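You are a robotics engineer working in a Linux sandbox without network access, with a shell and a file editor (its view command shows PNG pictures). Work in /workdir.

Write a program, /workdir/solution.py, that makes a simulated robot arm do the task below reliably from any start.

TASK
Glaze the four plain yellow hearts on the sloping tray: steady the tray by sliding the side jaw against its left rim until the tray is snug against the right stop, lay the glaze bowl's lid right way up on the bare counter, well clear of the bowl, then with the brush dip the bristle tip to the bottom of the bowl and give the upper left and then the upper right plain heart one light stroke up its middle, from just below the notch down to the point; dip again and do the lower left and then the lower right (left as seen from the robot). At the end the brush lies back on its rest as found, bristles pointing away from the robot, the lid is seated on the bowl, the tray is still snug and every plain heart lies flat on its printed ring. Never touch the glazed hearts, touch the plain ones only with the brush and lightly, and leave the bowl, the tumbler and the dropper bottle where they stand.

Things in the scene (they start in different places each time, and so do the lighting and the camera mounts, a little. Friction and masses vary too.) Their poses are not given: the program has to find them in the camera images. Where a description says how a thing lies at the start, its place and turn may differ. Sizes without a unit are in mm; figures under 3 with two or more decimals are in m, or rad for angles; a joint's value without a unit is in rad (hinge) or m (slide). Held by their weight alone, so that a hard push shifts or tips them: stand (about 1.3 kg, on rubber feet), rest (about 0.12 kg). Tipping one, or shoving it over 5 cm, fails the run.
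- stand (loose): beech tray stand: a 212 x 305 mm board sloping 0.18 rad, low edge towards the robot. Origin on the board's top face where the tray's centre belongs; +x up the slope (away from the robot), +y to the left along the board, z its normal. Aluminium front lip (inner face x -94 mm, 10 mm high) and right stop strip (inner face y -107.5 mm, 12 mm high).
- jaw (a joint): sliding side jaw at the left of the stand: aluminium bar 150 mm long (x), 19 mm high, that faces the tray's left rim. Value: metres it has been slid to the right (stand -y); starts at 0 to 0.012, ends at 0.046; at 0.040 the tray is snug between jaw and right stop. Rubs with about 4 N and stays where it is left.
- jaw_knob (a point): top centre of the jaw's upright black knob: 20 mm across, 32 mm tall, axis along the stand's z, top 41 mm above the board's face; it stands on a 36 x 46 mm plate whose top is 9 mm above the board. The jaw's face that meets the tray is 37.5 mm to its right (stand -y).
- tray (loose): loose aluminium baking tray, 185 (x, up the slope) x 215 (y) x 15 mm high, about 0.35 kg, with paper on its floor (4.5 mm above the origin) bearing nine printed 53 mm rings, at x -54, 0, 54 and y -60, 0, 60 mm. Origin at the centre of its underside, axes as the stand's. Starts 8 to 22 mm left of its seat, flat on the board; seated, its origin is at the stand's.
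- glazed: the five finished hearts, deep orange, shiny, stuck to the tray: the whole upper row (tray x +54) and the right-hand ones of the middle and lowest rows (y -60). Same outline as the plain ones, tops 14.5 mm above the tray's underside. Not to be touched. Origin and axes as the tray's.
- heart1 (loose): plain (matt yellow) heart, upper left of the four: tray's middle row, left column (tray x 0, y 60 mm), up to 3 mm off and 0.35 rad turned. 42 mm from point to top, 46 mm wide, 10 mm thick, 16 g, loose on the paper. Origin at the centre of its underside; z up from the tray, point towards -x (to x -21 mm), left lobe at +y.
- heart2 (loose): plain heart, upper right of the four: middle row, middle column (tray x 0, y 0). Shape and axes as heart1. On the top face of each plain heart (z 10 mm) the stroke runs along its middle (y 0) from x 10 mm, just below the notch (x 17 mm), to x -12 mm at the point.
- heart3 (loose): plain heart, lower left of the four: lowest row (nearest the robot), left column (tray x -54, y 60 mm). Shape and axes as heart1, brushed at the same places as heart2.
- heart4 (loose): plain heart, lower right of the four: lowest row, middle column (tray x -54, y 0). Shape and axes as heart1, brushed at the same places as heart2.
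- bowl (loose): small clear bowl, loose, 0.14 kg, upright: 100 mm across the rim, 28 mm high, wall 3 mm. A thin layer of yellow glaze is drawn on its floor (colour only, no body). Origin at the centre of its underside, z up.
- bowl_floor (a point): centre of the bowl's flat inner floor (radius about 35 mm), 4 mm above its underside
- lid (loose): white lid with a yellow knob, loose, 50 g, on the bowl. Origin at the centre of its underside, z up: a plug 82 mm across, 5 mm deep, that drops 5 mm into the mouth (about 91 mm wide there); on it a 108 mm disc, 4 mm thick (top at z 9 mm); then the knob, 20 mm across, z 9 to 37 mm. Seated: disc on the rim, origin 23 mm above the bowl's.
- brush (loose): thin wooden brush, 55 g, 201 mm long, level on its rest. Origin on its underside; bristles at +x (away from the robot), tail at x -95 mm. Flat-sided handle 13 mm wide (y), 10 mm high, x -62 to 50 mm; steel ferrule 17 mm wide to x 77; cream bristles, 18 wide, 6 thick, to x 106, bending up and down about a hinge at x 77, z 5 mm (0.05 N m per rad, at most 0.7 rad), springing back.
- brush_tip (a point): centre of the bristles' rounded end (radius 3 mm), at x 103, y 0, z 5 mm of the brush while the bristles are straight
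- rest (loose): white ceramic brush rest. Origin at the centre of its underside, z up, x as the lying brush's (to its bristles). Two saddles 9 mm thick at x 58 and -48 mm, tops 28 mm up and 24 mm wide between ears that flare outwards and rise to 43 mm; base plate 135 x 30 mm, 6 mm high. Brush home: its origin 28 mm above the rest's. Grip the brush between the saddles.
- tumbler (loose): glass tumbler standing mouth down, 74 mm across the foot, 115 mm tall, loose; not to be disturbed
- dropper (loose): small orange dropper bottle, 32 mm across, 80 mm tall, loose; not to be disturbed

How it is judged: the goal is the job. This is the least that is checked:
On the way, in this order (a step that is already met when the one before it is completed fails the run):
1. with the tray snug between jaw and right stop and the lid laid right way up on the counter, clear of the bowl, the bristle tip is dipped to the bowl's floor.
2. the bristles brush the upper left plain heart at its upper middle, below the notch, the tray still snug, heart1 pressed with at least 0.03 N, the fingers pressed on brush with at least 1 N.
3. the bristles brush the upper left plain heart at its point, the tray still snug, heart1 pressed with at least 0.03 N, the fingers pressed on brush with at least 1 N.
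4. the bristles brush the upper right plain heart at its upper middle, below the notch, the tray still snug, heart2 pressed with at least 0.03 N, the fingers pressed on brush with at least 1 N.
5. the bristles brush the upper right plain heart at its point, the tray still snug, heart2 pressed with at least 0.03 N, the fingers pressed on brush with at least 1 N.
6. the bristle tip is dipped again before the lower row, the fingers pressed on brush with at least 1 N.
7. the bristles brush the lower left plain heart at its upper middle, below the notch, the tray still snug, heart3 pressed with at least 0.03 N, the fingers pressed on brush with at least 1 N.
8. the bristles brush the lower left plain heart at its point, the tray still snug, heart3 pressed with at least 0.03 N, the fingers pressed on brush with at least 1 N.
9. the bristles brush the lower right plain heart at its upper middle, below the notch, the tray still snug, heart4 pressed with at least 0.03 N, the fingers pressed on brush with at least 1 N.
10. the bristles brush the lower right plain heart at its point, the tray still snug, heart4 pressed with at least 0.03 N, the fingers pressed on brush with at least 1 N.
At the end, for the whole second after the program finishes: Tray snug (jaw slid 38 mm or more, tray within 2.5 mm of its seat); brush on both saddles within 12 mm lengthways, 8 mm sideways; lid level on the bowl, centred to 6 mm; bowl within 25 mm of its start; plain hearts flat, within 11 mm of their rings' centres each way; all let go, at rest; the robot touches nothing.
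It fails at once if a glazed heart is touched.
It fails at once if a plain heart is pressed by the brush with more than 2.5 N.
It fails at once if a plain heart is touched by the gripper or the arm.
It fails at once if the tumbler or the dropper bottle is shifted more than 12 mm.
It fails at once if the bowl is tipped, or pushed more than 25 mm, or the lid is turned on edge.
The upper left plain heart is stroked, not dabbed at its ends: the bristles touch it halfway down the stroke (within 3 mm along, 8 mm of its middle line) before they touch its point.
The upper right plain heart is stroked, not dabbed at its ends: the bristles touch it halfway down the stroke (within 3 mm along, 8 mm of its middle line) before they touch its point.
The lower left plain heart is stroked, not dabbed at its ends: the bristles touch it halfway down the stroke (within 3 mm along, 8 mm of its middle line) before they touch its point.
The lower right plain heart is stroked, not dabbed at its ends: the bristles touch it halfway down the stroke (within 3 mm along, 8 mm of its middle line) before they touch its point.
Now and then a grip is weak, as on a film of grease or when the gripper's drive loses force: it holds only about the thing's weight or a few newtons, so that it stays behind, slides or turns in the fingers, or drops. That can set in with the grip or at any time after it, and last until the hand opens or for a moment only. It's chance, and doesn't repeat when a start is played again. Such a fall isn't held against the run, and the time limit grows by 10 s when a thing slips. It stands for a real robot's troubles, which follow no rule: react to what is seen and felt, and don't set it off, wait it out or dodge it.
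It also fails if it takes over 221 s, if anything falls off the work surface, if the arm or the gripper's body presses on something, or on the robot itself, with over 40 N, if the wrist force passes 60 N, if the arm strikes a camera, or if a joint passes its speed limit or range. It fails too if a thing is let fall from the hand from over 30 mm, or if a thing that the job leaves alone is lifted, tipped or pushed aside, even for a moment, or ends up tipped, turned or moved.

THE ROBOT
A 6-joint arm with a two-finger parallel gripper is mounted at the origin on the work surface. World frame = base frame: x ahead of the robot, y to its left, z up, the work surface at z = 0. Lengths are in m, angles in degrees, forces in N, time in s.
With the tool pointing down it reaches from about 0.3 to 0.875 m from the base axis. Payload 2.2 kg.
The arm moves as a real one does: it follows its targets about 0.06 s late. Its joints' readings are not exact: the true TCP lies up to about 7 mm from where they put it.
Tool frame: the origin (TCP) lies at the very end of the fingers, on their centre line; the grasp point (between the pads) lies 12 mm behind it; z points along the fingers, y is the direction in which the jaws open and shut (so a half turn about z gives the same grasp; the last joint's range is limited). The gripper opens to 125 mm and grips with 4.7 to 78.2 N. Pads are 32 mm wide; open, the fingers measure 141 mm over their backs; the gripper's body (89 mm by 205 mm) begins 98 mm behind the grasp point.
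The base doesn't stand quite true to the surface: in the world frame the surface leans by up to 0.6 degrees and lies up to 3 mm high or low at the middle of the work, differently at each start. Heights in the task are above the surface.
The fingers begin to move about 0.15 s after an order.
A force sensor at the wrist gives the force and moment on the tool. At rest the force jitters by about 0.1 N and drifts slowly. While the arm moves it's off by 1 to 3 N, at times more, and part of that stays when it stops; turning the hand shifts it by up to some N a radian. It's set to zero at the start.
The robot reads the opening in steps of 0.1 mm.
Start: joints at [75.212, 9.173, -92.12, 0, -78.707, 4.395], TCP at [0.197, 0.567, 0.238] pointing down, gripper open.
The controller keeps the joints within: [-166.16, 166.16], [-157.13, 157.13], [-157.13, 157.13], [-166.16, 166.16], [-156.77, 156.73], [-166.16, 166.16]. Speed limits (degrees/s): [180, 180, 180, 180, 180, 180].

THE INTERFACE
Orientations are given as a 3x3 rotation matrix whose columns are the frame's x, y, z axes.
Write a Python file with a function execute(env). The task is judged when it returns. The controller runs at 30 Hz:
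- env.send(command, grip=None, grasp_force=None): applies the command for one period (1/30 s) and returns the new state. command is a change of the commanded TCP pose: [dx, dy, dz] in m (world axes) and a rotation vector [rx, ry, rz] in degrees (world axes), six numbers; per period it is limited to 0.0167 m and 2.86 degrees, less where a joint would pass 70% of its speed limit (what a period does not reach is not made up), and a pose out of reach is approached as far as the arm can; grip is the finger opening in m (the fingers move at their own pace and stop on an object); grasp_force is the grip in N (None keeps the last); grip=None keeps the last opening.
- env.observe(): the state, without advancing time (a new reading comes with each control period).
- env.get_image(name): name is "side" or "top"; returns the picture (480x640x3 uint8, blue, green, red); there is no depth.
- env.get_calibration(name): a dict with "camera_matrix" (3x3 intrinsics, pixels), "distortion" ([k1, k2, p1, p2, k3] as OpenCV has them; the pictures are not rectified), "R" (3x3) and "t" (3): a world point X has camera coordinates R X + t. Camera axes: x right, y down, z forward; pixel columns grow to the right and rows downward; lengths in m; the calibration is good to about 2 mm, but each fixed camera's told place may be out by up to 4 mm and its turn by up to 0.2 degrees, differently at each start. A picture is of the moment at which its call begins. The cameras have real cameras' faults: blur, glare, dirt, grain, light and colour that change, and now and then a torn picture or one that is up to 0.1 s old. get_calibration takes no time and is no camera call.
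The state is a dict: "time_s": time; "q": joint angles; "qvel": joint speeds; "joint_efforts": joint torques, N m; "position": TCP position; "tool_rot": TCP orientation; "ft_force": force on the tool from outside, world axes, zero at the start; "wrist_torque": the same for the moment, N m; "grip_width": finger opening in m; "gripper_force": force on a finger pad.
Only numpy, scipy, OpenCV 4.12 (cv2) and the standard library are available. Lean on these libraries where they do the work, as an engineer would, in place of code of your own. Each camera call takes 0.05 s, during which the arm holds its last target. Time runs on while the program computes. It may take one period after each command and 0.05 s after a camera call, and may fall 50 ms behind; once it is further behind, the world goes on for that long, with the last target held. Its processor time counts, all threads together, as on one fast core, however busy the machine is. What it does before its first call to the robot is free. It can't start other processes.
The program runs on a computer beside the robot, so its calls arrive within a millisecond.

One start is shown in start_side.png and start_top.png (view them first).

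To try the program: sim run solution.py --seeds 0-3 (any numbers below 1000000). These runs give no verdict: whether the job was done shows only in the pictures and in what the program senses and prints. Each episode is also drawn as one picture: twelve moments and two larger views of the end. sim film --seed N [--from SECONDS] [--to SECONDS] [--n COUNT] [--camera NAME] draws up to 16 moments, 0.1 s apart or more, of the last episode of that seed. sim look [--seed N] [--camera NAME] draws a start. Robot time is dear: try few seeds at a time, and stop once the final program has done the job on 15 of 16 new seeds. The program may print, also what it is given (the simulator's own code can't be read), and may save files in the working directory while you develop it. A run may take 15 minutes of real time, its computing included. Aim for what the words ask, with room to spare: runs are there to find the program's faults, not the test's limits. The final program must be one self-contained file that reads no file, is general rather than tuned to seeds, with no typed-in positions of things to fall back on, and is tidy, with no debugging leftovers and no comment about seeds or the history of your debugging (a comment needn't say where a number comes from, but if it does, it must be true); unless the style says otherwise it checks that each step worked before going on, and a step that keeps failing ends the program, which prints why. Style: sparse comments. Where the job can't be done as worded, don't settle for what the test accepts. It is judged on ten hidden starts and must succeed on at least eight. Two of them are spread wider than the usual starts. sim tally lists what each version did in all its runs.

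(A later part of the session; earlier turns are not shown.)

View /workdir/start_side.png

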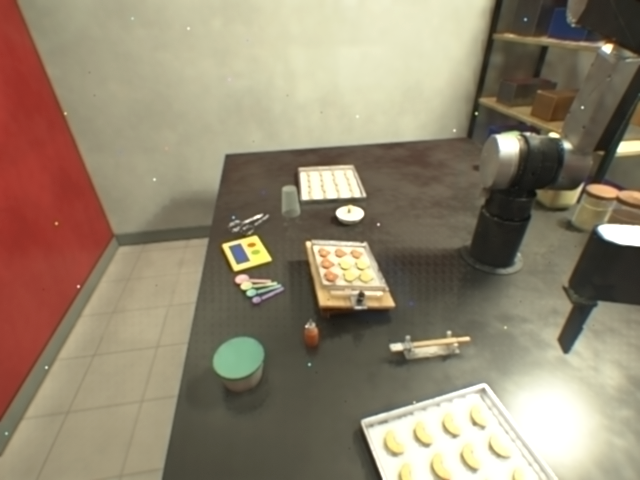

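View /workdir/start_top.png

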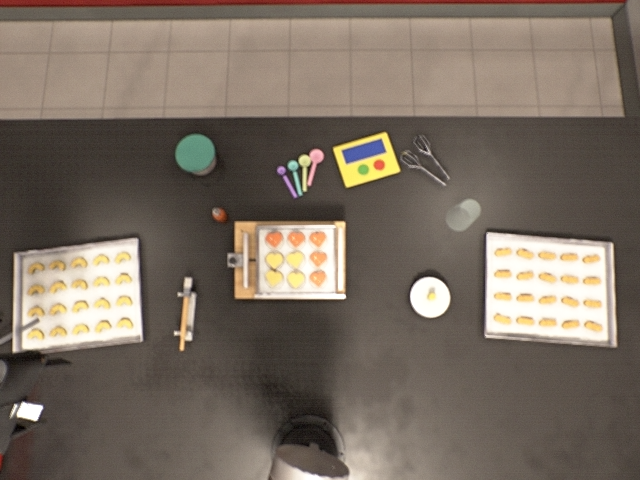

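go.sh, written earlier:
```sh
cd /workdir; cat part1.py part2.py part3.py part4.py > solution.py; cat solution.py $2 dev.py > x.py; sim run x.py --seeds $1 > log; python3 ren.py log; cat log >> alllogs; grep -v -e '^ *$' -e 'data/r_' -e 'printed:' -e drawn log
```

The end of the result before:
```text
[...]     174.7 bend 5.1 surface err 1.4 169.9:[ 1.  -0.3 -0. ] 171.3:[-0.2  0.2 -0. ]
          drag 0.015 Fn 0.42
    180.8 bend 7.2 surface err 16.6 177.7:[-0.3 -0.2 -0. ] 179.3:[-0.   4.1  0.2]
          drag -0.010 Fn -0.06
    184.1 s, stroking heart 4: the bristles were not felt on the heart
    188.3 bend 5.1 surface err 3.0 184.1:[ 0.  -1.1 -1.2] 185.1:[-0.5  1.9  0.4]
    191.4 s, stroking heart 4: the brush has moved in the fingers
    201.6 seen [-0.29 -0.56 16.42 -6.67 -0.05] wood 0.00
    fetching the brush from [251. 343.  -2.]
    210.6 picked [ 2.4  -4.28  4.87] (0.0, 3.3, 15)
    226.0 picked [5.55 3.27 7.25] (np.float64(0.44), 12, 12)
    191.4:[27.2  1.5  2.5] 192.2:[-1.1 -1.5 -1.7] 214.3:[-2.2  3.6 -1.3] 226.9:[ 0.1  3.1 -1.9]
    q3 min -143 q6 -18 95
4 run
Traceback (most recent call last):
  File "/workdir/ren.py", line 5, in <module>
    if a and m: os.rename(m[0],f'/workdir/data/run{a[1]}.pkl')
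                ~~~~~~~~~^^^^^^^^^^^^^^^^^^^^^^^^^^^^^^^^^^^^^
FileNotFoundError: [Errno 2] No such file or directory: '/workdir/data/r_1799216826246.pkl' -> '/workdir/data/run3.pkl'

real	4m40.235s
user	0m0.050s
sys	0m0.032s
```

```bash
cd /workdir; cat > hv.py <<'E'
exec(open('t1.py').read())
A=[]
for i in sys.argv[1:]:
    i,*ts=i.split(':')
    for s,top,side in load(i):
        if s['tag']=='held' and (not ts or any(abs(s['t']-float(t))<.2 for t in ts)):
            im=overlay(side,placed(s['brush']@about_grip(*s['slip']),BRUSH),apply(s['brush'],(0,0,10)),90,75,4);cv2.putText(im,'%s %.1f'%(i,s['t']),(3,14),0,.5,(0,255,0));A.append(im)
A=A[:25]
while len(A)%5:A.append(A[0]*0)
cv2.imwrite('pics/a.png',np.vstack([np.hstack(A[k:k+5]) for k in range(0,len(A),5)]))
E
python3 hv.py 0:56.5:61.6:62.5:69.3:86.6 1:57.4:62.5:63.4:70.5:89 2:68.7:73.6:78.7:92.1:97.4; python3 pl.py 50 58 2;cp pics/a.png pics/c.png; python3 hv.py 0:56.5:61.6:62.5:69.3:86.6 1:57.4:62.5:63.4:70.5:89 2:68.7:73.6:78.7:92.1:97.4
```

View /workdir/pics/a.png

View /workdir/pics/c.png

```text
[('look', 0.0), ('look', 25.9), ('look', 46.3), ('look', 59.0), ('held', 68.7), ('held', 73.6), ('held', 74.4), ('held', 78.7), ('held', 80.0), ('held', 92.1), ('held', 97.4), ('held', 100.0), ('held', 101.6), ('held', 104.2)]
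```

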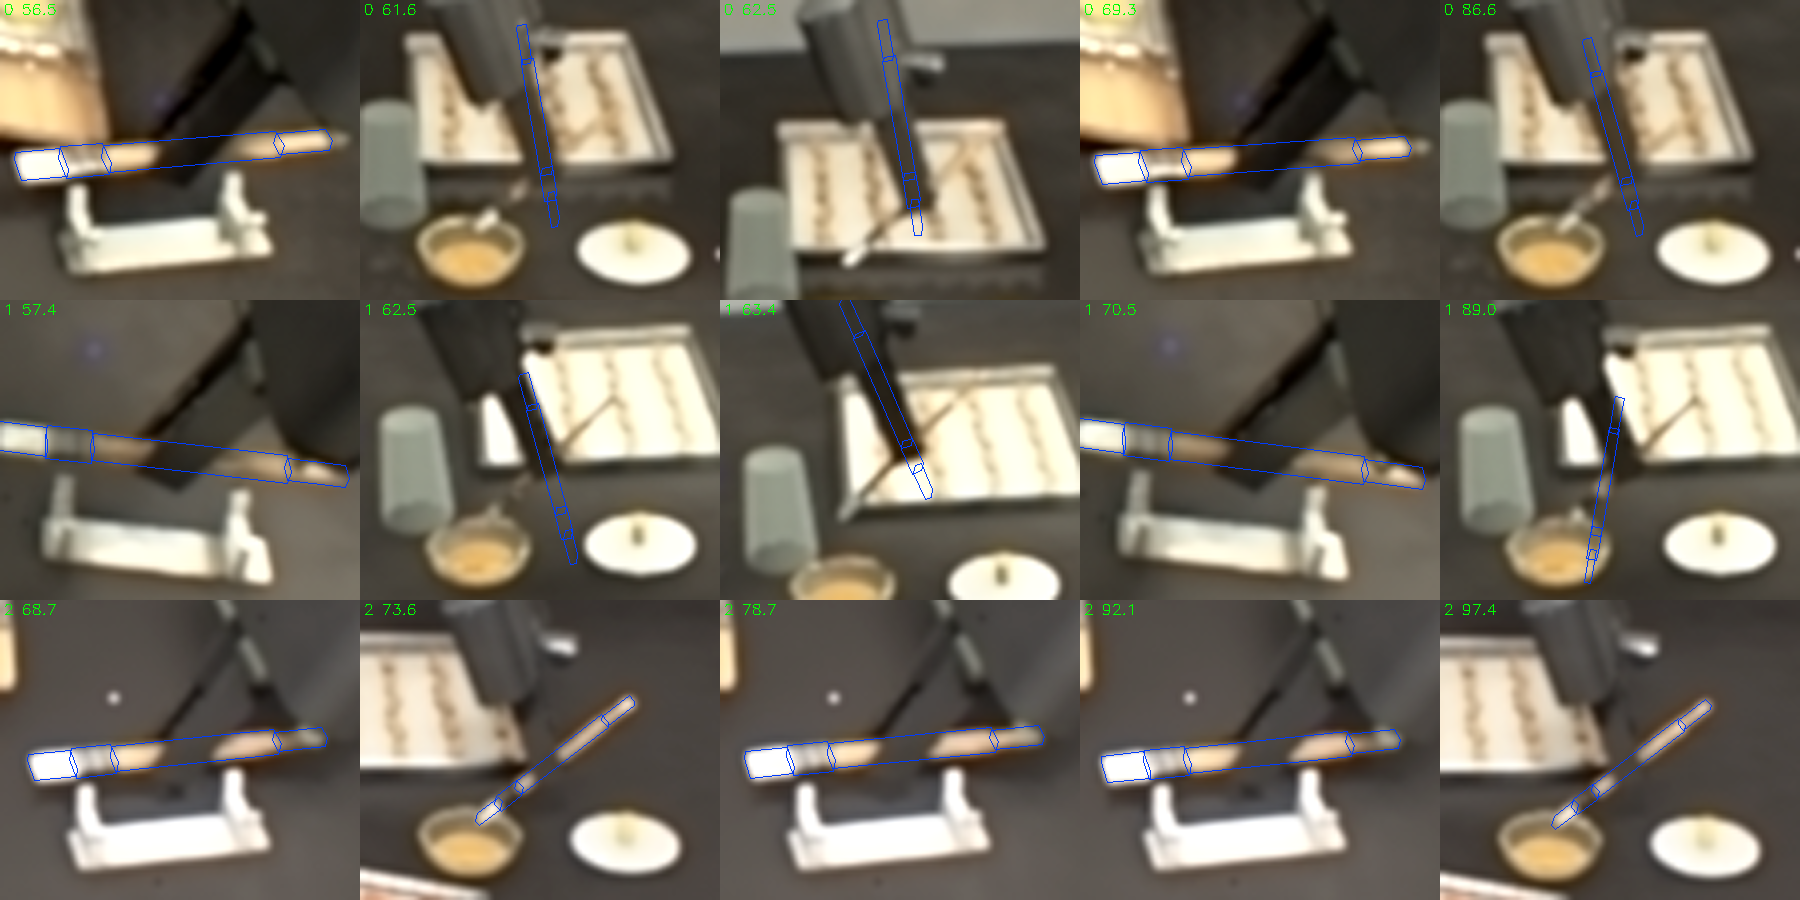

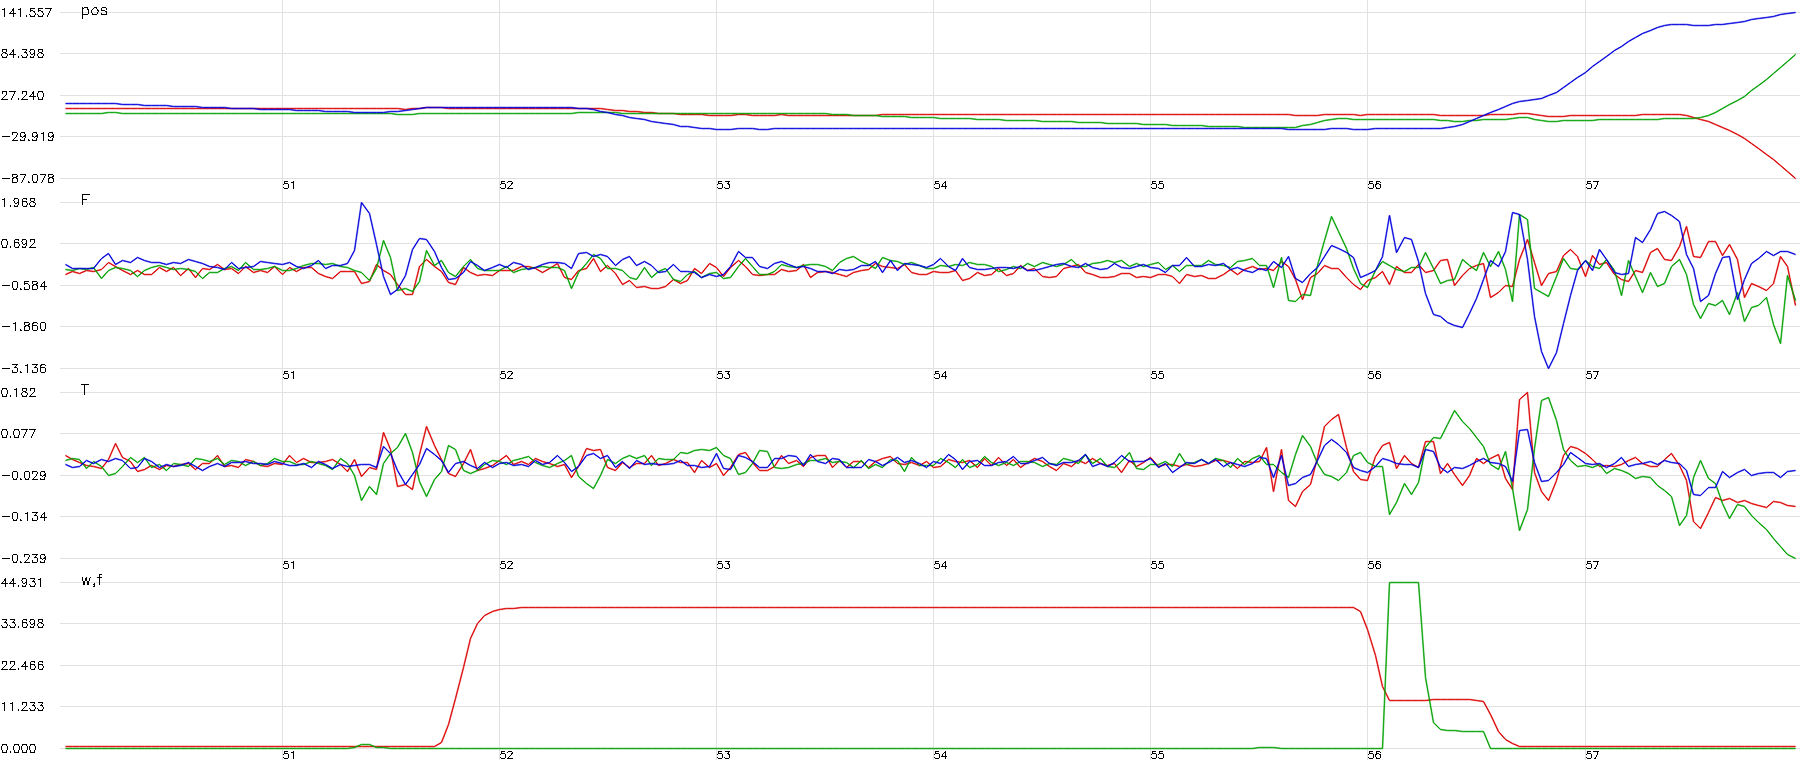

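```bash
cd /workdir; python3 - <<'E'
s=open('part2.py').read()
s=s.replace("def brush_evidence(camera, difference, poses):","def brush_evidence(camera, difference, poses, hidden=()):")
s=s.replace('''    return ridge[:, :24]''','''    if hidden:
        seen = np.ones(difference.shape[:2], np.uint8)
        outline = cv2.convexHull(camera.project(np.vstack([points for _, points in hidden])).astype(np.int32))
        cv2.fillConvexPoly(seen, outline, 0)
        ridge *= cv2.remap(cv2.erode(seen, np.ones((5, 5))), uv, None, cv2.INTER_NEAREST)
    return ridge[:, :24]''')
s=s.replace('''    evidence = brush_evidence(side, change(side), brush @ SLIP_POSES)''','''    fingers = placed(tool, FINGERS)
    evidence = brush_evidence(side, change(side), brush @ SLIP_POSES, fingers)''').replace("hidden=placed(tool, FINGERS)","hidden=fingers").replace("(5, 7, 0.06)","(5, 10, 0.06)")
open('part2.py','w').write(s)

s=open('part3.py').read()
s=s.replace('''            depths = np.arange(0, 10, 0.25)
''','''            depths = np.arange(0, np.clip(travel[-1] - travel[0], 0.1, 10), 0.2)
''').replace("if depth * stiffness > force or np.mean(push[-2:]) - np.mean(push[:10]) > 1.3:","rise = np.mean(push[-3:]) - np.mean(push[:10])\n            if (depth * stiffness > force and rise > 0.6 * force) or rise > 1.2:")
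a=s.index("    def grasp(")
s=s[:a]+'''    def centre_on(self, size, what):
        """Feel for the thing between the open fingers and correct the offset by what was missed."""
        goal = self.target
        across, play = goal[:3, 1], (self.width - size) / 2
        contact = self.touch(across, 2 * play, what, speed=9.0)
        self.set_offset(self.offset - (local(goal, contact)[1] - play) * across)
        self.move(shifted(goal, 0.4 * across))

    def grasp(self, size, force, what):
        self.fingers(0, force)
        if abs(self.width - size) > 0.3 * size:
            self.fingers(size + 24)
            raise Failed(f"the fingers did not close on {what}")
        self.held_width = size
'''
open('part3.py','w').write(s)

s=open('part4.py').read()
s=s.replace('''        landmarks = resting_model(*self.rest), placed(pose(*self.lid, LID_SEAT), LID)
        self.side.t[:2] += np.mean([side_shift(self.side, parts) for parts in landmarks], 0)
''','''        self.side.t[:2] += side_shift(self.side, resting_model(*self.rest))
''')
a=s.index("        self.at(\"bowl\")\n        arm.fingers(0, wait=False)");b=s.index("        grip = local(lid")
s=s[:a]+'''        unsure = askew or "bowl" not in self.offsets
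        self.at("bowl")
        if unsure:
            arm.fingers(0, wait=False)
            self.go(tool_down(lid @ pose(z=60 if askew else 48)))
            error = 37 - local(lid, arm.touch(-UP, 46 if askew else 24, "the lid's knob"))[2]
            arm.set_offset(arm.offset + error * UP)
            arm.move(tool_down(lid @ pose(z=43)))
            arm.fingers(44)
        else:
            arm.fingers(44, wait=False)
            self.go(tool_down(lid @ pose(z=48)))
        arm.move(tool_down(lid @ pose(z=20 if askew else 14)), speed=80.0)
        if unsure:
            arm.centre_on(20, "the lid's knob")
            self.offsets.setdefault("bowl", arm.offset)
        arm.grasp(20, 25, "the lid's knob")

'''+s[b:]
s=s.replace('''        off_centre = norm(self.lid - self.bowl)
        askew = 6 < off_centre < 110
''','''        askew = 7 < norm(self.lid - self.bowl) < 110
''')
a=s.index("    def pick_brush");b=s.index("    def lay_on_counter")
s=s[:a]+'''    def pick_brush(self, brush, tilt, depth, feel):
        """Grip the handle with the TCP the given depth past its axis; if asked, first find it by touch."""
        arm = self.arm
        normal = brush[:3, 2]
        grip = tool_down(pose(GRIP_X, 0, 5, 0, -tilt) @ pose(z=-depth))
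        feeler = brush @ tool_down(pose(GRIP_X, 0, 10, 0, -tilt) @ pose(16 if tilt else 0))
        if feel:
            arm.fingers(0, wait=False)
            self.go(shifted(feeler, 13 * normal))
            error = (feeler - arm.touch(-normal, 28, "the brush"))[:3, 3] @ normal
            arm.set_offset(arm.offset + error * normal)
            arm.shift(6 * normal)
            arm.fingers(38)
        elif norm(local(brush @ grip, arm.target)) > 40:
            arm.fingers(38, wait=False)
            self.go(shifted(feeler, 13 * normal))
        arm.move(brush @ grip, speed=60.0)
        if feel:
            arm.centre_on(13, "the brush")
        arm.grasp(13, 45, "the brush")
        self.hold = self.first_hold = inv(grip)
        self.suspect = self.brush_is_home = False

    def tool_for(self, brush):
        return brush @ inv(self.hold)

    def tool_for_tip(self, tip):
        return self.tool_for(tip @ pose(*-np.array(TIP)))

    def see_hold(self):
        """The brush's pose in the hand as the side camera sees it, and whether that means a slip."""
        arm = self.arm
        self.side.shoot(5)
        slip = see_held_brush(self.side, arm.pose, arm.pose @ self.hold)
        hold = self.hold @ about_grip(*slip)
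        creep = inv(self.first_hold) @ hold
        return hold, (np.abs(slip) > (7, 12, 0.07)).any() or abs(pitch_of(creep)) > 0.12 or abs(creep[0, 3]) > 14

    def grip_is_weak(self):
        return self.arm.state["gripper_force"] < 0.4 * self.arm.force

    def check_hold(self):
        hold, slipped = self.see_hold()
        if slipped or self.grip_is_weak():
            raise Slipped("the brush has moved in the fingers" if slipped else "the grip has gone weak")
        self.hold = hold

    def in_front(self, across):
        """A tool pose over the bare counter between the arm's base and the stand."""
        return tool_down(pose(max(self.tray[0, 3] - 185, 310), self.tray[1, 3] + across, self.CLEAR))

    def carry(self, goal):
        """Carry the brush; a long way leads round the front of the stand, not over the hearts."""
        arm = self.arm
        here, there = (local(self.tray, T)[1] for T in (arm.target, goal))
        via, height = [], self.CLEAR
        if max(abs(here), abs(there)) < 125 and norm(local(goal, arm.target)) < 150 and goal[2, 3] > 110:
            height = goal[2, 3]
        elif abs(here - there) > 100:
            via = [self.in_front(across) for across in np.clip((here, there), -150, 190)]
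        arm.travel(goal, height, via)

    def confirm_slip(self):
        """Look at a suspect hold against the bare counter."""
        arm = self.arm
        if norm(local(self.home, arm.target)) > 90:
            across = np.clip(local(self.tray, arm.target)[1], -150, 150)
            arm.travel(self.in_front(150), self.CLEAR, [self.in_front(across)])
        self.hold, slipped = self.see_hold()
        self.suspect = False
        return slipped or self.grip_is_weak()

    def lay_on_rest(self):
        """Put the held brush on its rest; False if it sits too badly in the fingers for that."""
        arm = self.arm
        self.at("rest")
        for _ in range(3):
            tool = self.tool_for(self.home)
            tilt = np.arcsin(tool[:3, 2] @ self.home[:3, 0])
            if not (elbow_room(tool) > 295 and -0.5 < tilt < 0.8 and -14 < local(self.home, tool)[0] < 34):
                return False
            above = shifted(tool, 55 * UP)
            if norm(local(arm.target, above)) > 50:
                self.carry(above)
            else:
                arm.reach(above)
            self.first_hold = self.hold
            self.hold, slipped = self.see_hold()
            if not slipped:
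                break
        else:
            return False
        arm.move(shifted(self.tool_for(self.home), 12 * UP), speed=100.0)
        contact = arm.touch(-UP, 26, "the rest", limit=1.0)
        self.brush_is_home = abs(local(self.home, contact @ self.hold)[2]) < 7
        arm.fingers(38)
        self.hold = None
        return True

'''+s[b:]
s=s.replace("if elbow_has_room(tool_down(level @ pose(pitch=-t)))]","if elbow_room(tool_down(level @ pose(pitch=-t))) > 320]")
a=s.index("    def put_brush_down");b=s.index("    def see_stray")
s=s[:a]+s[b:]
s=s.replace('''            if self.hold is not None:
                self.put_brush_down()
''','''            if self.arm.held_width:
                if self.suspect:
                    self.confirm_slip()
                if not self.lay_on_rest():
                    self.lay_on_counter()
''').replace("self.pick_brush(stray, 0.0, 3.3, 15)","self.pick_brush(stray, 0.0, 3.3, feel=True)")
s=s.replace('''                if self.hold is not None and isinstance(trouble, Slipped):
                    self.grip_is_sound = False
''','''                self.suspect = self.suspect or isinstance(trouble, Slipped)
''').replace('''        self.hold = None
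        self.brush_is_home = True
''','''        self.hold = None
        self.brush_is_home, self.suspect = True, False
''')
s=s.replace('''        if self.hold is not None and self.grip_is_sound and self.arm.held_width:
            return''','''        """Have the brush firmly in hand: a grip that has slipped is renewed on the rest."""
        if self.arm.held_width and not (self.suspect and self.confirm_slip()):
            return''').replace("if elbow_has_room(self.home @ tool_down(pose(GRIP_X, 0, -6, 0, -t)))), 0.1)","if elbow_room(self.home @ tool_down(pose(GRIP_X, 0, -6, 0, -t))) > 325), 0.1)")
s=s.replace("self.pick_brush(self.home, tilt, 12, 12)",'self.pick_brush(self.home, tilt, 12, feel="rest" not in self.offsets)')
s=s.replace('''        if wood_evidence(self.top, lying(*seen))''','''        if 3 < norm(seen[:2] - self.rest[:2]) < 20:
            self.rest[:2] = self.home[:2, 3] = seen[:2]
        if wood_evidence(self.top, lying(*seen))''')
a=s.index("        self.carry(self.tool_for_tip(shifted(floor, 45");b=s.index("        if depth is None:\n            raise Slipped(\"the bristles met no firm floor")
s=s[:a]+'''        self.carry(self.tool_for_tip(shifted(floor, 40 * UP)))
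        blocked = arm.probe(-UP, 28, limit=1.5, speed=30.0) is not None
        depth = None if blocked else arm.bend_bristles(-UP, 28, 0.14, 0.65)
        height = apply(arm.target @ self.hold, TIP)[2] + (depth or 0) - floor[2, 3]
        arm.wait(0.3)
        arm.rise(self.CLEAR)
        if depth is None or abs(height) > 11:
            raise Slipped("the bristles did not meet the bowl's floor")

'''+s[s.index("    def stroke("):]
s=s.replace("bend_bristles(-normal, 24,","bend_bristles(-normal, 27,").replace("STROKE_DEPTH = 4.5","STROKE_DEPTH = 5.0")
s=s.replace('''        drag = (free - felt[len(felt) // 2:].mean(0))[3:] @ across
        self.check_hold()
        if drag < 0.01:
            raise Failed("the bristles were not felt on the heart")
''','''        load = felt[len(felt) // 2:].mean(0) - free
        press, drag = load[:3] @ normal, -load[3:] @ across
        self.check_hold()
        if press + 10 * drag < 0.22:
            raise Failed("the bristles were not felt on the heart")
''')
open('part4.py','w').write(s)
s=open('part3.py').read()
s=s.replace('''def elbow_has_room(tool):
    """False where the wrist would come so near the shoulder that the elbow folds to its limit."""
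    return norm(apply(tool, (0, 0, -422)) - (0, 0, 348)) > 320''','''def elbow_room(tool):
    """Distance from shoulder to wrist; the elbow folds to its limit at about 270."""
    return norm(apply(tool, (0, 0, -422)) - (0, 0, 348))''')
open('part3.py','w').write(s)
s=open('dev.py').read()
s=s.replace("'Fn %.2f'%((l['felt'][len(l['felt'])//2:].mean(0)-l['free'])[:3]@l['normal'])","'Fn %.2f'%l['press']").replace("j.arm.offset,a[1:])","j.arm.offset,_A(a[1:]))")
s=s.replace("f='/workdir/data/r_%d.pkl'%(_tm.time()*1000);print(f)","print(f)").replace("    r=_G['r']=_Rec(env)\n","    r=_G['r']=_Rec(env);f='/workdir/data/r_%d.pkl'%(_tm.time()*1000)\n").replace("top_cal=env.get_calibration('top'),side_cal=env.get_calibration('side'))","**cal)").replace("    try: _execute","    cal=dict(top_cal=env.get_calibration('top'),side_cal=env.get_calibration('side'))\n    try: _execute")
open('dev.py','w').write(s)
E
sed -i 's/if a and m:/if a and m and os.path.exists(m[0]):/' ren.py
cat > t10.py <<'E'
exec(open('t1.py').read())
for i in (0,1,2):
    k=0
    for s,top,side in load(i):
        if s['tag']=='look':
            k+=1
            if k==3: side.backdrop=side.image
        elif abs(pitch_of(inv(s['pose']@np.diag([1,-1,-1,1.]))@s['brush'])-.44)<.1: print(i,round(s['t'],1),s['slip']*[1,1,57.3],see_held_brush(side,s['pose'],s['brush'])*[1,1,57.3])
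E
python3 t10.py; time bash go.sh 0-3
```

```text
0 56.5 [ 0.64  4.89 -0.25] [ 0.53  4.7  -0.12]
0 61.6 [-20.45  23.53  55.35] [ 4.18 -8.41  1.47]
0 69.3 [ 0.74  1.31 -1.25] [ 0.74  1.32 -1.26]
0 81.5 [ 1.69  6.85 -0.07] [ 1.64  6.82 -0.07]
0 86.6 [-9.87 18.44 60.45] [ 1.78 -9.26  1.36]
1 57.4 [ 2.72  0.63 -0.63] [ 2.72  0.64 -0.62]
1 62.5 [  5.41 -14.79  56.89] [56.85 -8.25 59.34]
1 70.5 [ 2.47 -0.22 -2.01] [ 2.55 -0.28 -2.05]
1 83.3 [ 1.41  5.12 -0.67] [ 1.24  4.88 -0.81]
1 89.0 [ 42.1  -13.81  33.64] [ 4.38 -8.26  1.1 ]
2 68.7 [-0.67  6.12 -0.25] [-1.06  6.17 -0.57]
2 73.6 [-1.4  -9.13  0.31] [-1.32 -9.15  0.32]
2 74.4 [-1.6  -0.   -0.01] [-1.65 -0.17  0.09]
2 78.7 [ 1.54  9.08 -0.48] [ 1.85  9.24 -0.84]
2 80.0 [ 0.35 -0.39 -0.07] [ 0.46 -0.39 -0.08]
2 92.1 [ 1.32  4.85 -0.32] [ 1.3   4.69 -0.23]
2 97.4 [ 1.24 -7.76  0.3 ] [ 1.07 -7.8   0.2 ]
2 100.0 [-0.45 -4.41  0.27] [-0.39 -4.39  0.31]
2 101.6 [ 0.24 -1.83  0.11] [ 0.14 -1.72  0.07]
2 104.2 [-0.47 -1.46  0.45] [-1.04 -1.34  0.31]
seed 0: ran (146.58 s, 3.27 s of it while the program computed)
  peaks (forces smoothed over 0.04 s; joint_speed as a share of its limit): {'wrist_N': 24.59, 'joint_speed': 0.42}
    0.0 stand [471.35  31.87  -0.19  15.2    6.31] lid [ 561.79 -310.5 ] rest [386.12 296.72  -0.  ] place [ 396. -309.]
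    19.7 stopped True
    26.9 stand [471.13  32.61  -0.2   -1.78  40.04] off [ 7.05 -0.42 -0.51] hearts [ 2.21  1.17  0.3  -3.93  0.9   0.22 -0.43 -1.32 -0.34 -3.45  1.53  0.06]
    47.1 lid [ 396.65 -308.25] bowl [ 561.79 -310.5 ] off [ 5.41 -3.37  2.95]
    56.9 picked [7.07 4.61 0.31] [ 0.44 12.  ]
    67.8 bend 5.9 surface err 1.0 57.8:[ 0.7  0.4 -0.2]
    76.5 bend 5.8 surface err -2.8 72.5:[-0.4 -4.1  0.7]
          drag 0.020 Fn 0.37
    84.8 bend 5.8 surface err -1.9 79.6:[ 0.2  0.2 -0.5] 80.8:[-0.6  1.   0.2]
          drag 0.027 Fn 0.37
    96.8 bend 5.9 surface err -2.5 87.8:[ 0.2 -0.9  0.5]
    105.7 bend 5.8 surface err -1.7 101.8:[ 1.   1.4 -0. ]
          drag 0.026 Fn 0.20
    114.5 bend 5.1 surface err -1.8 108.7:[-0.8 -0.5  0.1] 110.6:[-0.5 -0.4 -0.2]
          drag 0.027 Fn 0.45
    127.5 seen [-1.54  0.09  2.34  1.2  -0.01] wood 1.00
    127.5 returned 117.5:[ 0.3  0.1 -0.1] 121.4:[ 0.   3.  -0.6]
    144.0 lid [ 564.29 -312.17] bowl [ 562.44 -310.6 ] off [ 5.41 -3.37  2.95]
    end hearts moved [ 0.19 -0.13  0.03 -0.29  0.    0.   -0.04 -0.08 -0.01  0.12 -0.01  0.01] stand [-0.    0.16  0.   -0.16  0.05] rest [-0.22  0.71 -0.  ]
    done
    q3 min -143 q6 -14 88
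seed 1: ran (146.09 s, 2.98 s of it while the program computed)
  peaks (forces smoothed over 0.04 s; joint_speed as a share of its limit): {'wrist_N': 24.8, 'joint_speed': 0.59}
    0.0 stand [591.77 117.     0.18  20.08   3.77] lid [ 618.84 -317.35] rest [367.02 377.44  -0.33] place [ 453. -318.]
    19.4 stopped True
    26.8 stand [591.83 116.27   0.18   1.48  39.37] off [0.53 4.41 4.01] hearts [-4.4  -0.01 -0.08  0.14 -1.78 -0.26 -1.66 -2.45  0.15 -2.67  0.14  0.35]
    46.8 lid [ 453.97 -317.77] bowl [ 618.84 -317.35] off [-0.67  2.07  4.88]
    56.5 picked [2.   8.78 3.34] [ 0.44 12.  ]
    67.2 bend 6.0 surface err 0.6 57.4:[ 2.5 -2.5 -0.6]
    75.7 bend 5.9 surface err -0.3 71.9:[ 0.5 -0.6  0.8]
          drag 0.020 Fn 0.26
    84.2 bend 5.9 surface err -2.9 78.7:[ 0.6 -2.1  1.1] 80.1:[-0.6  1.3 -0.4]
          drag 0.031 Fn 0.41
    96.7 bend 6.2 surface err -2.2 87.3:[-0.4 -0.1 -0.1]
    104.7 bend 5.9 surface err 2.2 101.3:[-1.2 -3.1 -4. ]
          drag 0.018 Fn 0.42
    113.2 bend 5.9 surface err -2.0 107.8:[ 2.4 -3.  -1.1] 109.2:[2.7 3.7 2. ]
          drag 0.013 Fn 0.38
    127.0 seen [-0.34 -0.06 -2.79  1.18 -0.02] wood 1.44
    127.0 returned 116.3:[-2.5 -0.5  0.3] 120.7:[-0.5  4.   1.1]
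    143.6 lid [ 620.81 -315.97] bowl [ 619.93 -316.73] off [-0.67  2.07  4.88]
    end hearts moved [-0.1   0.02 -0.01  0.    0.01 -0.01 -0.03  0.23  0.01  0.02  0.12  0.01] stand [ 0.02 -0.09  0.    0.09  0.02] rest [-1.15  1.2  -0.02]
    done
    q3 min -131 q6 -11 110
seed 2: ran (145.76 s, 3.17 s of it while the program computed)
  peaks (forces smoothed over 0.04 s; joint_speed as a share of its limit): {'wrist_N': 25.43, 'joint_speed': 0.41}
    0.0 stand [581.55 -80.95  -0.16   7.21   8.85] lid [ 449.02 -324.67] rest [424.97 260.58   0.02] place [ 282. -324.]
    19.0 stopped True
    25.9 stand [580.9  -81.43  -0.17  -2.33  40.38] off [ 8.81 -4.97  3.5 ] hearts [-1.62  1.94 -0.05 -1.19  1.67  0.32 -1.29  1.21 -0.14 -2.93  4.08 -0.1 ]
    46.3 lid [ 282.56 -323.41] bowl [ 449.02 -324.67] off [ 8.91 -4.82  6.41]
    56.3 picked [8.64 2.73 3.6 ] [ 0.44 12.  ]
    66.5 bend 4.9 surface err -0.1 57.2:[ 0.3  0.5 -0.1]
    75.9 bend 4.3 surface err -5.7 71.7:[ 2.  -5.9  0.5]
          drag 0.024 Fn 0.54
    85.0 bend 5.1 surface err -4.2 78.9:[-0.8  1.9 -0.7] 80.8:[-2.5 -0.7  0.4]
          drag 0.021 Fn 0.53
    96.6 bend 5.2 surface err -1.6 88.0:[-0.9 -0.3 -0.4]
    104.8 bend 5.3 surface err -2.6 100.8:[2.4 0.8 0.4]
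          drag 0.018 Fn 0.42
    113.6 bend 5.1 surface err -5.1 107.8:[ 0.4 -0.9  0.1] 109.3:[1.6 0.6 0.3]
          drag 0.016 Fn 0.30
    126.5 seen [ 0.04 -0.12  0.45  0.56 -0.01] wood 0.98
    126.5 returned 116.6:[-2.1 -0.1 -0.4] 120.8:[ 0.1  4.9 -0.4]
    142.9 lid [ 449.68 -325.71] bowl [ 448.38 -324.43] off [ 8.91 -4.82  6.41]
    end hearts moved [-0.2   0.09 -0.02  0.04 -0.02  0.03 -0.13  0.   -0.01 -0.1   0.11 -0.02] stand [-0.06  0.01 -0.   -0.54  0.2 ] rest [ 0.24  0.23 -0.01]
    done
    q3 min -143 q6 -25 79
seed 3: ran (149.48 s, 2.97 s of it while the program computed)
  peaks (forces smoothed over 0.04 s; joint_speed as a share of its limit): {'wrist_N': 25.38, 'joint_speed': 0.4}
    0.0 stand [558.59 -16.89   0.04  13.25   4.07] lid [ 458.77 -355.5 ] rest [449.02 406.36  -0.13] place [ 291. -357.]
    19.4 stopped True
    26.7 stand [558.3  -17.72   0.03  -0.48  40.59] off [ 4.37 -5.83  5.67] hearts [-5.64 -0.79 -0.07 -2.79  1.07 -0.08 -1.54  1.08 -0.34  1.09 -0.77  0.32]
    47.2 lid [ 291.87 -356.6 ] bowl [ 458.77 -355.5 ] off [ 3.39 -7.09  8.18]
    57.0 picked [ 5.03 -0.74  7.21] [ 0.44 12.  ]
    67.5 bend 5.8 surface err 1.6 57.9:[ 0.9 -2.  -2.1]
    75.0 bend 5.8 surface err 4.9 71.9:[-2.9  3.5  1.4]
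          drag 0.007 Fn 0.29
    82.5 bend 5.7 surface err 3.7 78.0:[ 1.5 -1.9  0.5] 79.4:[-1.3  0.8 -0.7]
          drag 0.012 Fn 0.29
    93.6 bend 6.0 surface err 3.8 85.6:[-1.  -0.8 -0.4]
    101.5 bend 5.7 surface err 1.6 98.1:[1.2 0.3 0.9]
          drag 0.022 Fn 0.44
    109.5 bend 5.9 surface err 4.3 104.6:[-0.  -0.5  0.1] 106.3:[-0.4  3.  -0.3]
    112.5 s, stroking heart 4: the brush has moved in the fingers
    121.1 bend 5.9 surface err 5.7 112.5:[27.5 -1.9 -1.1] 115.2:[ 1.3 -3.1 -0.4] 118.1:[-1.5  3.5  0.4]
    124.1 s, stroking heart 4: the brush has moved in the fingers
    132.9 bend 5.7 surface err 4.8 124.1:[27.6 -1.   0.6] 126.8:[ 1.3 -3.5 -0.4] 129.8:[-1.1  3.4  0.5]
    135.9 s, stroking heart 4: the brush has moved in the fingers
    144.7 bend 5.7 surface err 4.8 135.9:[27.9 -0.8  1. ] 138.7:[ 1.3 -3.4 -0.5] 141.6:[-1.1  3.3  0.4]
    147.8 s, stroking heart 4: the brush has moved in the fingers
    stopped: stroking heart 4 keeps failing
    147.8:[27.2 -2.5 -0.9]
    q3 min -133 q6 -17 95
4 run

real	3m3.421s
user	0m0.061s
sys	0m0.023s
```

```bash
cd /workdir; python3 hv.py 3:71.9:78:106.3:112.5:115.2 1:71.9:80.1:101.3:107.8:109.2 2:71.7:80.8:100.8:109.3:116.6 0:72.5:80.8:101.8:110.6:117.5
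```

View /workdir/pics/a.png

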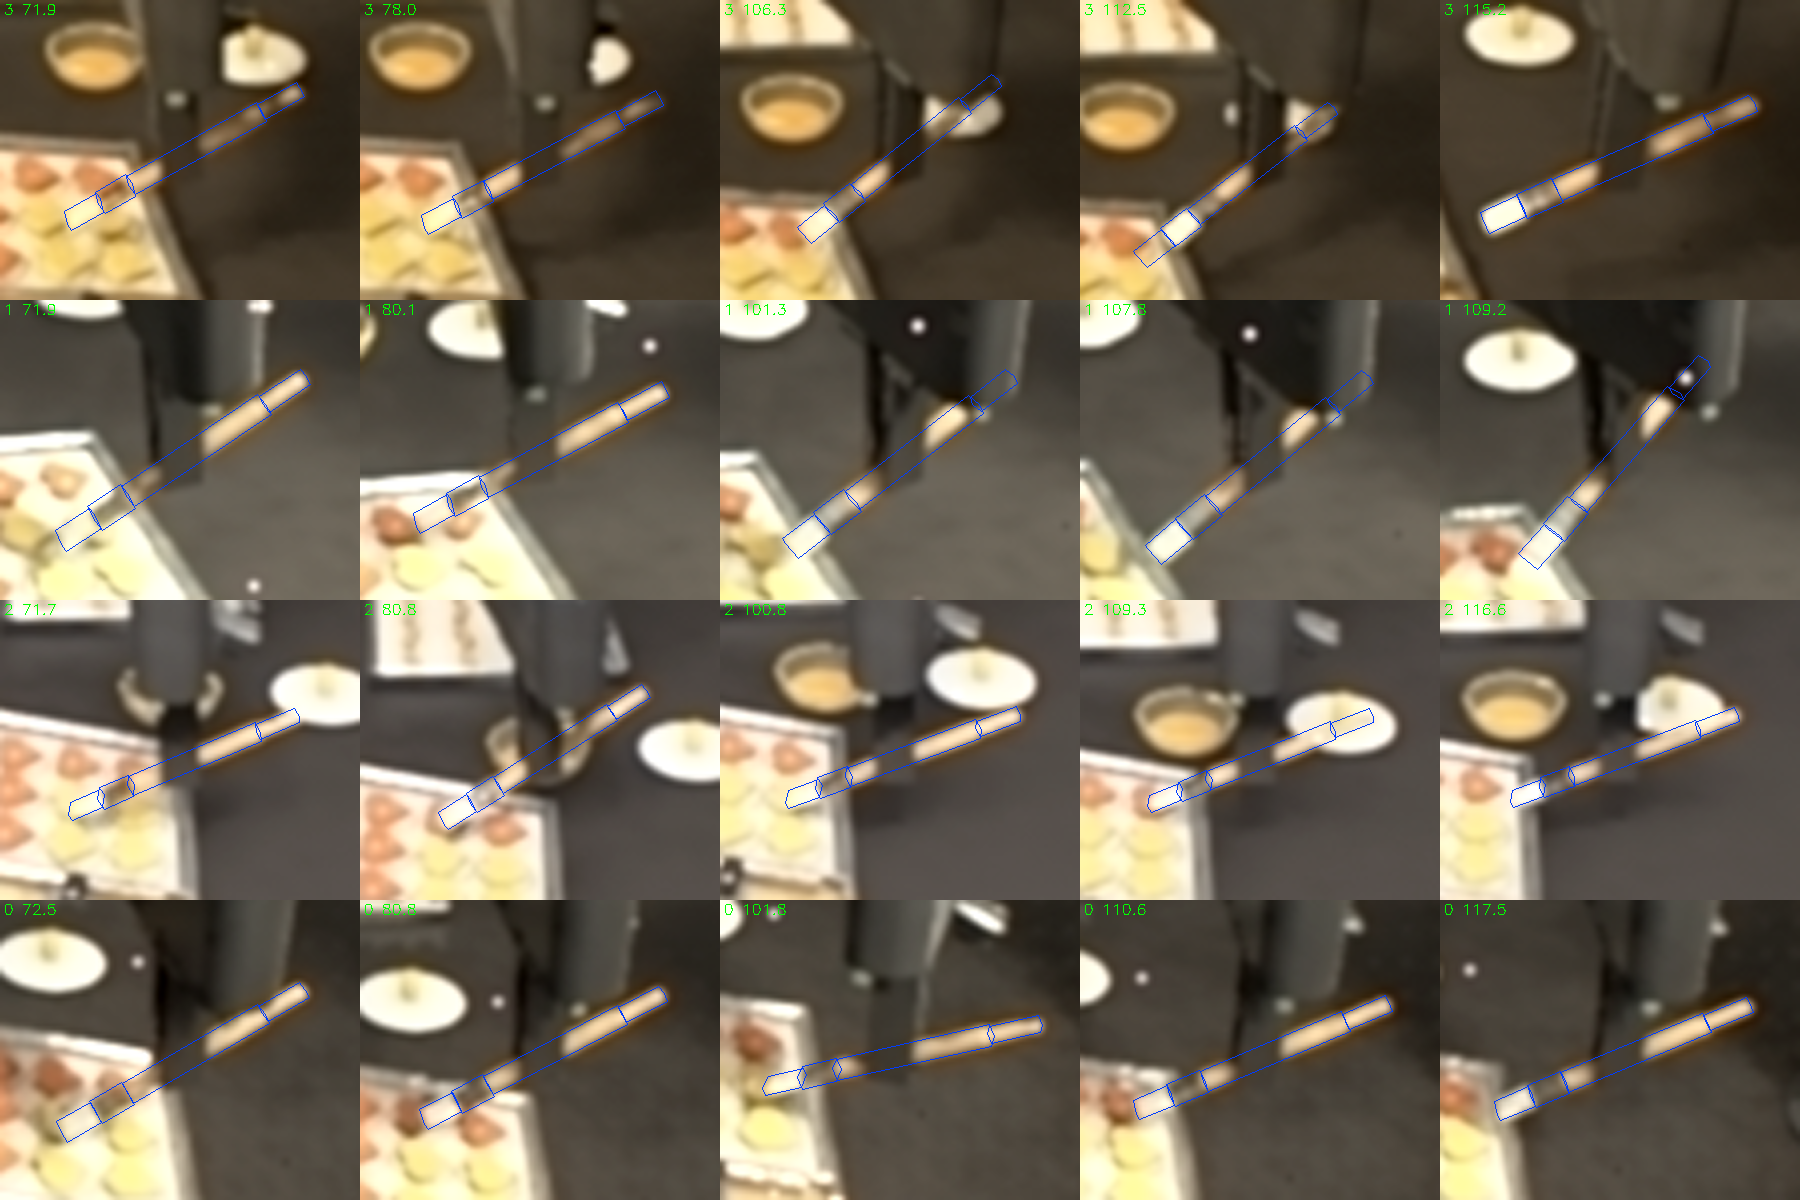

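```bash
cd /workdir; python3 - <<'E'
s=open('part2.py').read()
a=s.index("SLIPS = ");b=s.index("def find_fallen")
s=s[:a]+'''SLIPS = np.array([(x, z, pitch) for x in range(-24, 25, 4) for z in range(-18, 19, 3)
                  for pitch in np.arange(-1.5, 1.01, 0.05)])
SLIP_POSES = np.array([about_grip(*slip) for slip in SLIPS])


def likeliest_slip(side, tool, brush, doubt):
    """Coarse search; a large slip must look better than a small one by the factor `doubt`."""
    evidence = brush_evidence(side, change(side), brush @ SLIP_POSES, placed(tool, FINGERS))
    small = (np.abs(SLIPS) < (5, 10, 0.06)).all(1)
    return SLIPS[np.argmax(evidence * np.where(small, doubt, 1.0))]


def see_held_brush(side, tool, brush):
    """How the brush lies relative to where it is expected, as arguments of about_grip."""
    return fit([side], lambda *slip: placed(brush @ about_grip(*slip), BRUSH), likeliest_slip(side, tool, brush, 1.15),
               (1, 1, 0.015), hidden=placed(tool, FINGERS), on_backdrop=True)


'''+s[b:]
open('part2.py','w').write(s)
s=open('part4.py').read()
a=s.index("    def confirm_slip");b=s.index("    def lay_on_rest")
s=s[:a]+'''    def show_brush(self):
        """Hold the brush, slanted as for a stroke, where the side camera sees it against bare counter."""
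        view = self.in_front(max(60, 110 - self.tray[1, 3]))
        view[:3, :3] = (pose(pitch=self.STROKE_ANGLE - SLOPE) @ inv(self.gripped))[:3, :3]
        here = local(self.tray, self.arm.target)[1]
        self.at("stand")
        self.arm.travel(view, self.CLEAR, [self.in_front(-150)] if here < -125 else [])

    def confirm_slip(self):
        if norm(local(self.home, self.arm.target)) > 90:
            self.show_brush()
        self.hold, slipped = self.see_hold()
        self.suspect, self.surface = False, None
        return slipped or self.grip_is_weak()

'''+s[b:]
s=s.replace("self.hold = self.first_hold = inv(grip)","self.hold = self.gripped = inv(grip)\n        self.surface = None")
s=s.replace('''        hold = self.hold @ about_grip(*slip)
        creep = inv(self.first_hold) @ hold
        return hold, (np.abs(slip) > (7, 12, 0.07)).any() or abs(pitch_of(creep)) > 0.12 or abs(creep[0, 3]) > 14
''','''        return self.hold @ about_grip(*slip), (np.abs(slip) > (7, 11, 0.07)).any()
''').replace("            self.first_hold = self.hold\n","")
a=s.index("        self.carry(above(28))");b=s.index("        arm.shift((depth - self")
s=s[:a]+'''        if self.surface is None:
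            self.show_brush()
            self.check_hold()
            arm.travel(above(28), self.CLEAR)
        else:
            arm.reach(above(28))
            self.side.shoot(3)
            if self.grip_is_weak() or abs(likeliest_slip(self.side, arm.pose, arm.pose @ self.hold, 1.3)[2]) > 0.08:
                raise Slipped("the grip on the brush is in doubt")
        arm.move(above(12), speed=80.0)
        depth = arm.bend_bristles(-normal, 27, 0.105, 0.5)
        surface = apply(inv(face) @ arm.target @ self.hold, TIP)[2] - 3 + (depth or 0)
        if depth is None or abs(surface - (self.surface or 0)) > (10 if self.surface is None else 4.5):
            arm.shift(40 * normal, speed=100.0)
            raise Slipped("the bristles did not meet the heart where they should")
        self.surface = surface
'''+s[b:]
s=s.replace('''        load = felt[len(felt) // 2:]''','''        load = felt[len(felt) * 3 // 5:]''').replace('''        self.check_hold()
        if press + 10 * drag < 0.22:
            raise Failed(''','''        if press + 10 * drag < 0.2:
            raise Slipped(''')
s=s.replace('''        self.at("bowl")
        self.carry(self.tool_for_tip''','''        self.at("bowl")
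        self.surface = None
        self.carry(self.tool_for_tip''')
s=s.replace('''        via, height = [], self.CLEAR
        if max(abs(here), abs(there)) < 125 and norm(local(goal, arm.target)) < 150 and goal[2, 3] > 110:
            height = goal[2, 3]
        elif abs(here - there) > 100:
            via = [self.in_front(across) for across in np.clip((here, there), -150, 190)]
        arm.travel(goal, height, via)
''','''        via = []
        if abs(here - there) > 100 and min(here, there) < 125:
            via = [self.in_front(across) for across in np.clip((here, there), -150, 190)]
        arm.travel(goal, self.CLEAR, via)
''').replace("        self.hold = None\n        self.brush_is_home, ","        self.hold = self.surface = None\n        self.brush_is_home, ")
open('part4.py','w').write(s)
s=open('dev.py').read()
s=s.replace("_spy(Job,'check_hold',_ch)",'''_mv=Arm.move
def _move(arm,goal,speed=420.):
    f=_sys._getframe(1)
    if f.f_code.co_name=='stroke' and DEVLOOK:
        j=_G['j'];j.top.shoot(3);j.side.shoot(3);_snap(j,'hover',brush=arm.pose@j.hold,face=f.f_locals['face'])
    return _mv(arm,goal,speed)
Arm.move=_move;DEVLOOK=True
def _w(r,arm,t):
    l=_sys._getframe(2).f_locals
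    if 'felt' in l and t==0.3:
        _G['w']=_G.get('w',0)+1
        if _G['w']%2==0:
            d=l['felt'][len(l['felt'])*3//5:].mean(0)-r;print('      drag %.3f Fn %.2f'%(-d[3:]@l['across'],d[:3]@l['normal']))
_spy(Arm,'wait',_w)''')
open('dev.py','w').write(s)
E
time bash go.sh 3-6
```

```text
seed 3: ran (143.62 s, 2.44 s of it while the program computed)
  peaks (forces smoothed over 0.04 s; joint_speed as a share of its limit): {'wrist_N': 25.43, 'joint_speed': 0.4}
    0.0 stand [558.59 -16.89   0.04  13.25   4.07] lid [ 458.77 -355.5 ] rest [449.02 406.36  -0.13] place [ 291. -357.]
    19.4 stopped True
    26.7 stand [558.33 -17.75   0.03  -0.41  40.58] off [ 4.35 -5.78  5.67] hearts [-5.64 -1.11 -0.06 -2.81  1.14 -0.08 -1.36  1.03 -0.34  1.   -0.7   0.31]
    47.2 lid [ 291.82 -356.65] bowl [ 458.77 -355.5 ] off [ 3.37 -7.05  8.18]
    57.0 picked [ 5.02 -0.71  7.21] [ 0.44 12.  ]
    67.4 bend 5.8 surface err 1.6 57.9:[ 0.9 -1.9 -2.1]
    76.1 bend 5.7 surface err 2.8 70.9:[-2.2  0.9  0.9]
          drag 0.017 Fn 0.19
    83.9 bend 5.9 surface err 1.6 
          drag 0.021 Fn 0.42
    94.9 bend 6.0 surface err 2.9 
    103.5 bend 5.7 surface err 2.1 98.3:[ 0.1 -0.2  0.1]
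          drag 0.012 Fn 0.33
    111.5 bend 5.7 surface err 1.6 
          drag 0.015 Fn 0.40
    124.7 seen [-0.69  0.95  0.32 -0.28 -0.01] wood 0.97
    124.7 returned 118.9:[ 1.9 -0.5 -0.7]
    141.2 lid [ 459.66 -357.29] bowl [ 458.36 -355.94] off [ 3.37 -7.05  8.18]
    end hearts moved [ 0.    0.33  0.    0.12 -0.07  0.    0.03  0.02 -0.01  0.07 -0.15  0.02] stand [-0.06 -0.03 -0.   -0.02 -0.03] rest [-0.54  0.68 -0.01]
    done
    q3 min -133 q6 -17 95
seed 4: ran (141.97 s, 2.56 s of it while the program computed)
  peaks (forces smoothed over 0.04 s; joint_speed as a share of its limit): {'wrist_N': 24.15, 'joint_speed': 0.38}
    0.0 stand [558.77  17.33  -0.17  21.49  -2.59] lid [ 491.73 -311.63] rest [487.04 396.98  -0.01] place [ 324. -312.]
    19.5 stopped True
    27.1 stand [557.94  16.97  -0.17   2.55  38.93] off [ 0.92 -3.55  1.4 ] hearts [ 0.56  2.32 -0.06  2.63  3.6   0.47  3.16 -1.52  0.14  3.59  1.97  0.06]
    46.6 lid [ 323.91 -311.79] bowl [ 491.73 -311.63] off [-0.49 -5.77  0.05]
    56.1 picked [ 0.95 -0.33  2.75] [ 0.44 12.  ]
    66.6 bend 6.2 surface err 1.7 57.0:[-1.8 -0.7  0.5]
    75.4 bend 6.1 surface err 1.6 70.0:[-1.4  3.   2. ]
          drag 0.025 Fn 0.49
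    83.2 bend 6.1 surface err 1.6 
          drag 0.028 Fn 0.56
    94.3 bend 6.0 surface err 2.4 
    102.7 bend 5.9 surface err 3.2 97.7:[ 0.   0.1 -0. ]
          drag 0.019 Fn 0.27
    110.1 bend 5.9 surface err 3.0 
          drag 0.021 Fn 0.43
    123.0 seen [-0.5  -0.12  2.78  1.17 -0.02] wood 0.94
    123.0 returned 117.2:[ 1.8 -3.5 -2.5]
    139.4 lid [ 491.92 -314.23] bowl [ 490.34 -312.24] off [-0.49 -5.77  0.05]
    end hearts moved [-0.16  0.27 -0.01  0.28 -0.3   0.05  0.23 -0.12  0.02  0.06 -0.03  0.03] stand [-0.02 -0.    0.    0.08 -0.04] rest [ 0.25  0.59 -0.02]
    done
    q3 min -132 q6 -12 83
seed 5: ran (146.88 s, 2.53 s of it while the program computed)
  peaks (forces smoothed over 0.04 s; joint_speed as a share of its limit): {'wrist_N': 24.71, 'joint_speed': 0.37}
    0.0 stand [584.31  27.02  -0.09  11.72   5.97] lid [ 503.94 -315.43] rest [484.87 257.12   0.2 ] place [ 336. -315.]
    19.6 stopped True
    27.0 stand [583.98  26.97  -0.09  -1.24  41.96] off [ 2.99 -3.37  2.67] hearts [ 2.9  -0.96 -0.05  2.71  1.73 -0.09 -0.24 -0.55  0.02 -2.09  1.37  0.11]
    47.4 lid [ 336.49 -315.14] bowl [ 503.94 -315.43] off [ 2.63 -3.95  7.08]
    57.0 picked [1.87 2.09 3.39] [ 0.44 12.  ]
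    67.6 bend 5.6 surface err -1.7 58.0:[-0.5 -0.2  0. ]
    77.2 bend 5.5 surface err -3.7 71.2:[-2.4 -4.5  0.6]
          drag 0.024 Fn 0.34
    85.9 bend 5.7 surface err -5.6 
          drag 0.037 Fn 0.62
    97.6 bend 5.6 surface err -2.6 
    107.0 bend 5.7 surface err -2.8 101.2:[-0.2  0.3 -0.2]
          drag 0.028 Fn 0.33
    115.5 bend 5.5 surface err -4.2 
          drag 0.015 Fn 0.67
    128.0 seen [ 0.73  1.03 -0.78 -1.32 -0.02] wood 1.06
    128.0 returned 122.2:[2.4 4.6 0.1]
    144.5 lid [ 504.   -318.28] bowl [ 503.24 -316.71] off [ 2.63 -3.95  7.08]
    end hearts moved [-0.   -0.06  0.    0.17 -0.   -0.01 -0.09 -0.19  0.01 -0.    0.01  0.01] stand [-0.02 -0.02  0.   -0.02  0.06] rest [ 0.44  0.54 -0.01]
    done
    q3 min -137 q6 -11 54
seed 6: ran (140.07 s, 2.95 s of it while the program computed)
  peaks (forces smoothed over 0.04 s; joint_speed as a share of its limit): {'wrist_N': 24.64, 'joint_speed': 0.38}
    0.0 stand [570.79 100.23  -0.05  18.54   2.61] lid [ 474.01 -315.55] rest [430.65 410.69   0.32] place [ 309. -315.]
    19.1 stopped True
    26.4 stand [570.37  99.48  -0.05   2.37  38.9 ] off [ 1.05 -2.17  1.03] hearts [-2.32 -4.18 -0.37  3.02  0.87 -0.32 -1.36  0.99  0.09 -2.45 -2.91  0.16]
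    45.9 lid [ 308.68 -315.53] bowl [ 474.01 -315.55] off [-0.64 -4.71  1.24]
    54.9 picked [ 0.35 -0.07  1.25] [ 0.44 12.  ]
    65.3 bend 5.7 surface err 0.5 55.8:[-2.9 -0.3  0.6]
    73.9 bend 5.2 surface err 3.2 68.9:[-2.   2.3  0.9]
          drag 0.016 Fn 0.53
    81.9 bend 5.7 surface err 2.5 
          drag 0.025 Fn 0.51
    93.2 bend 5.5 surface err 2.4 
    101.5 bend 5.7 surface err 4.6 96.7:[-0.5 -0.2 -0.7]
          drag 0.023 Fn 0.31
    108.5 bend 5.5 surface err 5.6 
          drag 0.013 Fn 0.43
    120.7 seen [ 1.09 -1.14  1.71  3.17 -0.01] wood 0.99
    120.7 returned 115.3:[ 1.4 -1.4 -0.3]
    137.3 lid [ 474.51 -318.75] bowl [ 472.81 -316.94] off [-0.64 -4.71  1.24]
    end hearts moved [ 0.07 -0.04  0.    0.05  0.06  0.01  0.05 -0.31  0.03 -0.18  0.15 -0.  ] stand [ 0.01  0.08 -0.   -0.03  0.09] rest [ 1.1   1.28 -0.01]
    done
    q3 min -132 q6 -10 67
4 run

real	2m54.016s
user	0m0.057s
sys	0m0.021s
```

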